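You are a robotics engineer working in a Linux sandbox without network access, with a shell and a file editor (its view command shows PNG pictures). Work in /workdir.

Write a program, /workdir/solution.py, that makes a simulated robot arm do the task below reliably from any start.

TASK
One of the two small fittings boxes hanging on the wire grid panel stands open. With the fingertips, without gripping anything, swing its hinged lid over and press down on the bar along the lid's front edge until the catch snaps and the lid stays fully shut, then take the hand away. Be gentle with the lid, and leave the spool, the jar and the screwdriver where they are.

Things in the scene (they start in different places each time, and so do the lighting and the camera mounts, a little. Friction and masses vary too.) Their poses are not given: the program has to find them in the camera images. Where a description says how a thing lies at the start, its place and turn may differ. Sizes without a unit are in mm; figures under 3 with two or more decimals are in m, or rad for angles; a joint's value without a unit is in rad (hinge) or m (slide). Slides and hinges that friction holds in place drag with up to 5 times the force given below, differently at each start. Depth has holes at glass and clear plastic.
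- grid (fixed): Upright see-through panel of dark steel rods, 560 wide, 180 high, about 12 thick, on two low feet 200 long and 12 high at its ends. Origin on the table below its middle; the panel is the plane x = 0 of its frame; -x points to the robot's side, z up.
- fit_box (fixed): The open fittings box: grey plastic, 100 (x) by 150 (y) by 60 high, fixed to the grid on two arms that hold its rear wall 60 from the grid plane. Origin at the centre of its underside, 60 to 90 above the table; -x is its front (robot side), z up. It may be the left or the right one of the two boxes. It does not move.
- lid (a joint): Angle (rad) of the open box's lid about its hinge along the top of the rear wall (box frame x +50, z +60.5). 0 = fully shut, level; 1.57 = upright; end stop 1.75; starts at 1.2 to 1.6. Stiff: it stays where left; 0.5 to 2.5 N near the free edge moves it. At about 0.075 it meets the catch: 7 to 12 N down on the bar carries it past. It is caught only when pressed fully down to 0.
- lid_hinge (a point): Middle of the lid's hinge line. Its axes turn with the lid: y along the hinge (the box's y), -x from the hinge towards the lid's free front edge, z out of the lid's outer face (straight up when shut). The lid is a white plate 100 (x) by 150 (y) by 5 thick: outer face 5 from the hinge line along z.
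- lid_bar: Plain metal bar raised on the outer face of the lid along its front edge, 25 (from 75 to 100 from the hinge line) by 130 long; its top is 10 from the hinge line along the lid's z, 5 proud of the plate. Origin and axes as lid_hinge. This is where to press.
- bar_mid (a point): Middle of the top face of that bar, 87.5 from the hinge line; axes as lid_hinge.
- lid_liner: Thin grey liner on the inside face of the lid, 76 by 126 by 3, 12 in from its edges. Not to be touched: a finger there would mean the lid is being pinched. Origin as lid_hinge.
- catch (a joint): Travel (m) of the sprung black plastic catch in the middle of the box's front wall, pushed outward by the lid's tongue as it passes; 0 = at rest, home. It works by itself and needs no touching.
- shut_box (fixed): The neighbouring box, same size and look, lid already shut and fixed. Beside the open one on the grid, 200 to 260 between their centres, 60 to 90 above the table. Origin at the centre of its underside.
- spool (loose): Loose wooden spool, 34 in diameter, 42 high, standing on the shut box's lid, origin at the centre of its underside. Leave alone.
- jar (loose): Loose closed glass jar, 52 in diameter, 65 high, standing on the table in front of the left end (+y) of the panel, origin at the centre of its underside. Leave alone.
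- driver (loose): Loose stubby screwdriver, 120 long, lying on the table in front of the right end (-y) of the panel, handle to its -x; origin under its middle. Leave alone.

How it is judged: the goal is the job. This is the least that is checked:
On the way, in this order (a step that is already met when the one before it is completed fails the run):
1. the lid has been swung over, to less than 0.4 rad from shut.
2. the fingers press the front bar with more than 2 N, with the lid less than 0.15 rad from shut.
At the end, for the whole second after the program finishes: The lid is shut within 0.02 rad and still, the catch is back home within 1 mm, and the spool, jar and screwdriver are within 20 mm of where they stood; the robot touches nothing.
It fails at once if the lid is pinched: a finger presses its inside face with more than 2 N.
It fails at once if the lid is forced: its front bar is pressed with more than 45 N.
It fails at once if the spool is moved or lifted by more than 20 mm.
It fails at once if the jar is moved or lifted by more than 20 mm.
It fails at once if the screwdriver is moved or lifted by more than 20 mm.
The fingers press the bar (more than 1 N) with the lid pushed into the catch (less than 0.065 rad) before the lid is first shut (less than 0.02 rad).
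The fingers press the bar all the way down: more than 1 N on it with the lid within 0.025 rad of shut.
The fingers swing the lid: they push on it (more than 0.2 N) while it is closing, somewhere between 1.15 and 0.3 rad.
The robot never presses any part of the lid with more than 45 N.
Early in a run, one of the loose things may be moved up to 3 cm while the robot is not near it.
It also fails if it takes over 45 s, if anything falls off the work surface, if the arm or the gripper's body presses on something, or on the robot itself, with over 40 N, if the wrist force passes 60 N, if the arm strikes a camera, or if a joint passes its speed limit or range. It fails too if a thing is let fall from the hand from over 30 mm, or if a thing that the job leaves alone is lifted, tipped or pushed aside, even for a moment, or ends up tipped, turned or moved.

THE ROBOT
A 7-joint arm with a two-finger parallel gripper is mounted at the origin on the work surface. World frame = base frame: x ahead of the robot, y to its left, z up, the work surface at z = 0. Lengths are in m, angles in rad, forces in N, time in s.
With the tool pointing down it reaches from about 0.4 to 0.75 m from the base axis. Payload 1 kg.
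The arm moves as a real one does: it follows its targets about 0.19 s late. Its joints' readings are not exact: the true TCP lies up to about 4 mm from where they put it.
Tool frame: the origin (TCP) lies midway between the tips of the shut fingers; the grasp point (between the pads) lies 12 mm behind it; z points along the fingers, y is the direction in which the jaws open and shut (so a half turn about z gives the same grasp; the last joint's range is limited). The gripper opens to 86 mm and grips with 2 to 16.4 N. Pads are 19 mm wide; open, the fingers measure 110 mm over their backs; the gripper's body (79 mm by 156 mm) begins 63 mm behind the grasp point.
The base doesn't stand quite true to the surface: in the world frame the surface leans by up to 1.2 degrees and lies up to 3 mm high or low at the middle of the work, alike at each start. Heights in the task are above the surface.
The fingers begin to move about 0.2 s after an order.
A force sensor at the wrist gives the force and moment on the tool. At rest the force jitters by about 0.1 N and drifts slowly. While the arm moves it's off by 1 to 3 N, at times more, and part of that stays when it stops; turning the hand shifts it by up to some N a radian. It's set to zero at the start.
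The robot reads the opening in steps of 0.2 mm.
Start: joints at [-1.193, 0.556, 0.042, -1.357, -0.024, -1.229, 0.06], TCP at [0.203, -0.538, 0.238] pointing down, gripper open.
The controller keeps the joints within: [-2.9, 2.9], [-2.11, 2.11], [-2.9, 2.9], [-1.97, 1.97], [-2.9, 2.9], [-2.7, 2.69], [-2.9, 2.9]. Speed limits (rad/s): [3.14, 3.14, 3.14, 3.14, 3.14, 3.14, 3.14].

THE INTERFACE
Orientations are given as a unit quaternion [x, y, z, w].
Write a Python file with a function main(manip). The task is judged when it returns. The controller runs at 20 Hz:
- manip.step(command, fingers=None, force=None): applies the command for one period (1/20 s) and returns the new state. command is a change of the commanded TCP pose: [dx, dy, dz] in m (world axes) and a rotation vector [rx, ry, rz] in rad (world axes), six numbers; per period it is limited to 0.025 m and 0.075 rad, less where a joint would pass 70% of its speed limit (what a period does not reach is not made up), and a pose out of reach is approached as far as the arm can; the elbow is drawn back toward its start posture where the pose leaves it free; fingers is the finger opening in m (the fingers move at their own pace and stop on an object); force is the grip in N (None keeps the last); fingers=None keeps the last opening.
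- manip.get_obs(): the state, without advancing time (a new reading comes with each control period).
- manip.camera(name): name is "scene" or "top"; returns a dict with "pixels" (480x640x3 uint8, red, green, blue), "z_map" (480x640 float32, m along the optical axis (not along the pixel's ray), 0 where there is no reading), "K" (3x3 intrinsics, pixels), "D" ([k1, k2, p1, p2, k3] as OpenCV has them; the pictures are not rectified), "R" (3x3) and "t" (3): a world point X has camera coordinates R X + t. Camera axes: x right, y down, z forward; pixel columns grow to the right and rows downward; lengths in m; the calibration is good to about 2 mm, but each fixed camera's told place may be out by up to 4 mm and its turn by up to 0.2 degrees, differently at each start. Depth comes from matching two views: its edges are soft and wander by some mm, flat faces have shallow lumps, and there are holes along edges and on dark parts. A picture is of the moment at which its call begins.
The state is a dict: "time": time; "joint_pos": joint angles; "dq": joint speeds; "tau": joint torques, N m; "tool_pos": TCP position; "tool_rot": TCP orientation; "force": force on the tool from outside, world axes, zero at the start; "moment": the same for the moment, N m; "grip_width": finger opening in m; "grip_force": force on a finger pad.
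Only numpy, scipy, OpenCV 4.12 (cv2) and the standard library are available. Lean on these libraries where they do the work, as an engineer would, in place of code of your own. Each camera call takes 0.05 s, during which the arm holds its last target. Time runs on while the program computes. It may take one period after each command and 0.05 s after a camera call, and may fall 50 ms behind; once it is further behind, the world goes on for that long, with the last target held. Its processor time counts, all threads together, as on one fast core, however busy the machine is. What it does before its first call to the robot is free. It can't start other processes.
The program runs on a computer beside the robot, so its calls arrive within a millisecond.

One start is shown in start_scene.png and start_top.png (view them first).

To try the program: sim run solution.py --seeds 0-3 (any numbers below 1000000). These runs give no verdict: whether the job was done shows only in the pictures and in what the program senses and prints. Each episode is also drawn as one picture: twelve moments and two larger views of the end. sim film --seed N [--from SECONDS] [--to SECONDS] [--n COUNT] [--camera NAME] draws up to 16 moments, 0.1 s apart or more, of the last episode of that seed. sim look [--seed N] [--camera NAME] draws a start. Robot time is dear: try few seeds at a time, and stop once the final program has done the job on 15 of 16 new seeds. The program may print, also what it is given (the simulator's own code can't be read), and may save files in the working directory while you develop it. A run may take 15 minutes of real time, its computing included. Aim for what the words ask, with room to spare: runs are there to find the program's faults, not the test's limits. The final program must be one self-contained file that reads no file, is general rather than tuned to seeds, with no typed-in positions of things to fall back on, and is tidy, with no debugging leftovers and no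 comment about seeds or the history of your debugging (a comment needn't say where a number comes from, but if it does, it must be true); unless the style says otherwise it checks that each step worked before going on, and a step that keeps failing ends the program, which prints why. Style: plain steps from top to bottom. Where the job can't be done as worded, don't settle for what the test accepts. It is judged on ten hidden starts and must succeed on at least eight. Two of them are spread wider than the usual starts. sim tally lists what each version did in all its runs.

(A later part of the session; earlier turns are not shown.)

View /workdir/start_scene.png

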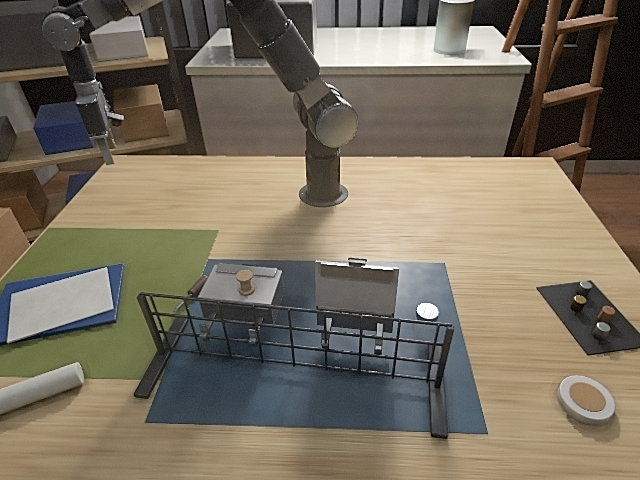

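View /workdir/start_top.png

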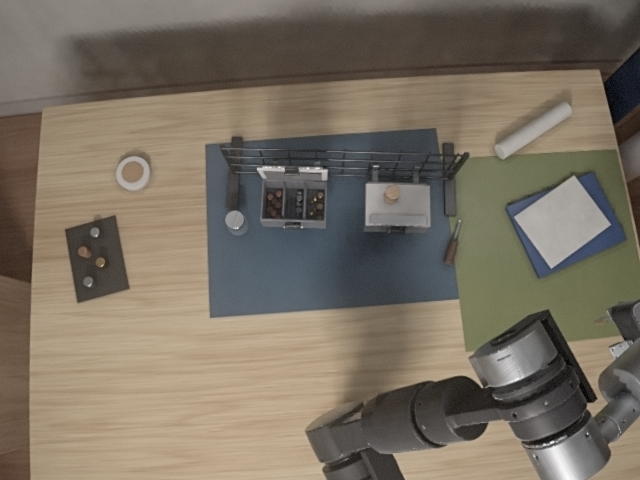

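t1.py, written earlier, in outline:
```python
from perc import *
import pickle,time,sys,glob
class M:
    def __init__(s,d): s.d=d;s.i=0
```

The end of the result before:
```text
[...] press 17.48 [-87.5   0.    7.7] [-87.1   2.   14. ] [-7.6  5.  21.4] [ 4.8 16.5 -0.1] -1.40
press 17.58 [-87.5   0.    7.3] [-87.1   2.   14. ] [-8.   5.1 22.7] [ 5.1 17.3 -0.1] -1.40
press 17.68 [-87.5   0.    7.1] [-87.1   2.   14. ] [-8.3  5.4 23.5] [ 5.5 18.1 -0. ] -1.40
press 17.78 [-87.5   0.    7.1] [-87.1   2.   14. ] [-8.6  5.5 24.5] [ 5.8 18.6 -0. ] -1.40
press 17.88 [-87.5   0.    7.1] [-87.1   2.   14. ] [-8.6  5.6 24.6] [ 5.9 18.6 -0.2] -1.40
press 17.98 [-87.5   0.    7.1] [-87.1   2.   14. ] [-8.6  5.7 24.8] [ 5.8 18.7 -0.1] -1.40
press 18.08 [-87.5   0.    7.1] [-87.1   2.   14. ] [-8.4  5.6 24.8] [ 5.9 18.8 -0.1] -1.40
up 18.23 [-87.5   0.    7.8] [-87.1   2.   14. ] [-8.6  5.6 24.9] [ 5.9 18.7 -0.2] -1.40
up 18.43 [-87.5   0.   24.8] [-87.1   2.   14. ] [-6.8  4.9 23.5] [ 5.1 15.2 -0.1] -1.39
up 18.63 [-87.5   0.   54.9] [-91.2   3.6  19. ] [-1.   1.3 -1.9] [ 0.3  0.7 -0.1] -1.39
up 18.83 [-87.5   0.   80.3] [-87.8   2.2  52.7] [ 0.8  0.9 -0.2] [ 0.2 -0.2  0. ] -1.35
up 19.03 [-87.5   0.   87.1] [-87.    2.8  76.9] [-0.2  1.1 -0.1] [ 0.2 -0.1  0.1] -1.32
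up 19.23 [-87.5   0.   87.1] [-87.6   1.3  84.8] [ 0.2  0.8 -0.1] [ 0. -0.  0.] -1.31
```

View /workdir/pics/film_8_5.png

```bash
cd /workdir; cat > t2.py <<'E'
from t1 import *
rows=[]
for f in('r50','r68'):
    L,p,h,yaw=pickle.load(open(f'data/{f}.pkl','rb'));box=Box(h,yaw);row=[]
    for c in(p['behind'],p['press'],p['end'][0]):
        pr=lambda X:cv2.projectPoints(np.array(X),cv2.Rodrigues(c['R'])[0],c['t'],c['K'],c['D'])[0][:,0]
        q=pr([box.from_lid([-.03,0,.06],0)])[0].astype(int)-80
        row.append(cv2.resize(c['pixels'][q[1]:q[1]+160,q[0]:q[0]+160,::-1],None,fx=4,fy=4,interpolation=cv2.INTER_CUBIC))
    rows.append(np.hstack(row))
    C=scan(M({'scene':p['end']}),'scene');P=box.to_lid(C[np.linalg.norm(C-h,axis=-1)<.15],0);x,y,z=P.T
    k=(x<-.012)&(x>-.067)&(abs(y)<.06)&(abs(z-.005)<.015);print(fit_heights(P[k]))
    for x0 in np.arange(-.11,0.01,.005):
        k=(x>x0)&(x<x0+.005)&(abs(y)<.06)&(abs(y)>.025)&(abs(z-.005)<.02); k2=(x>x0)&(x<x0+.005)&(abs(y)<.012)&(abs(z-.005)<.02);print('%.3f %d %.4f %.4f'%(x0,k.sum(),np.median(z[k]),np.median(z[k2])))
cv2.imwrite('v.png',np.vstack(rows))
E
python3 t2.py 2>/dev/null
```

View /workdir/v.png

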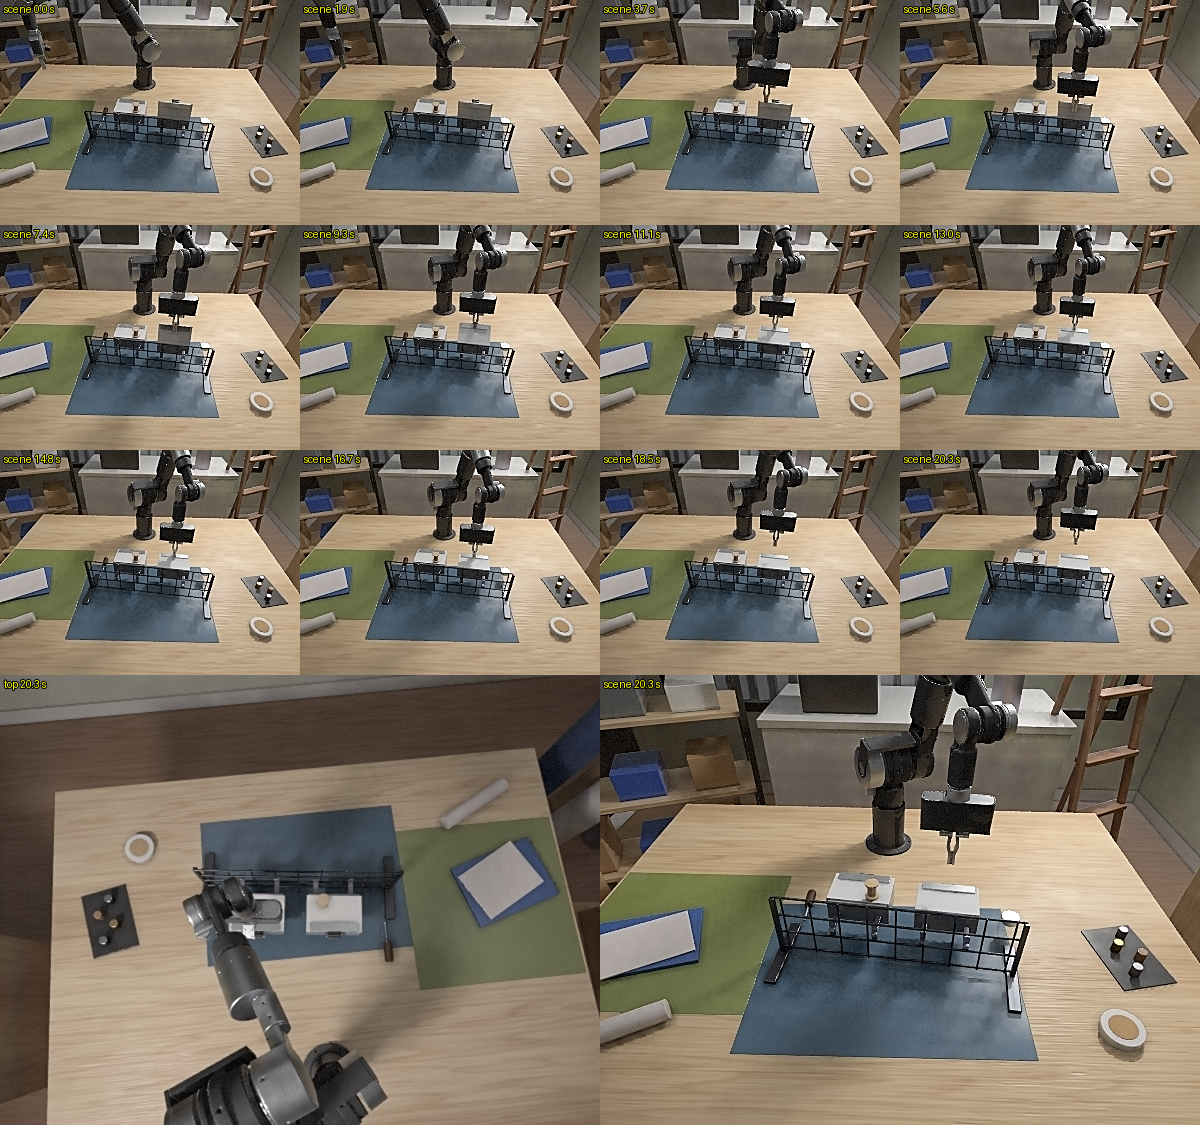

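```text
[-0.00369173  0.00571365  0.00984907]
-0.110 12 0.0028 0.0055
-0.105 13 0.0058 0.0083
-0.100 8 0.0082 0.0114
-0.095 20 0.0110 0.0133
-0.090 25 0.0121 0.0152
-0.085 36 0.0133 0.0154
-0.080 52 0.0132 0.0140
-0.075 67 0.0110 0.0119
-0.070 45 0.0100 0.0108
-0.065 45 0.0098 0.0109
-0.060 42 0.0097 0.0108
-0.055 41 0.0099 0.0112
-0.050 43 0.0101 0.0116
-0.045 44 0.0099 0.0112
-0.040 51 0.0102 0.0106
-0.035 42 0.0102 0.0104
-0.030 48 0.0102 0.0104
-0.025 47 0.0101 0.0100
-0.020 53 0.0100 0.0102
-0.015 46 0.0093 0.0101
-0.010 48 0.0093 0.0099
-0.005 38 0.0086 0.0112
0.000 61 -0.0062 -0.0075
0.005 33 0.0013 0.0167
[-0.04017954 -0.00174977  0.00623084]
-0.110 10 0.0016 0.0049
-0.105 17 0.0065 0.0086
-0.100 17 0.0098 0.0106
-0.095 33 0.0119 0.0119
-0.090 52 0.0134 0.0120
-0.085 70 0.0132 0.0113
-0.080 97 0.0116 0.0106
-0.075 73 0.0091 0.0087
-0.070 69 0.0085 0.0087
-0.065 62 0.0083 0.0089
-0.060 63 0.0084 0.0094
-0.055 64 0.0082 0.0094
-0.050 70 0.0084 0.0089
-0.045 69 0.0079 0.0083
-0.040 70 0.0079 0.0080
-0.035 72 0.0075 0.0073
-0.030 78 0.0075 0.0069
-0.025 67 0.0075 0.0066
-0.020 74 0.0072 0.0064
-0.015 76 0.0070 0.0063
-0.010 86 0.0065 0.0061
-0.005 80 0.0056 0.0057
0.000 50 0.0052 -0.0070
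0.005 30 -0.0044 0.0107
```

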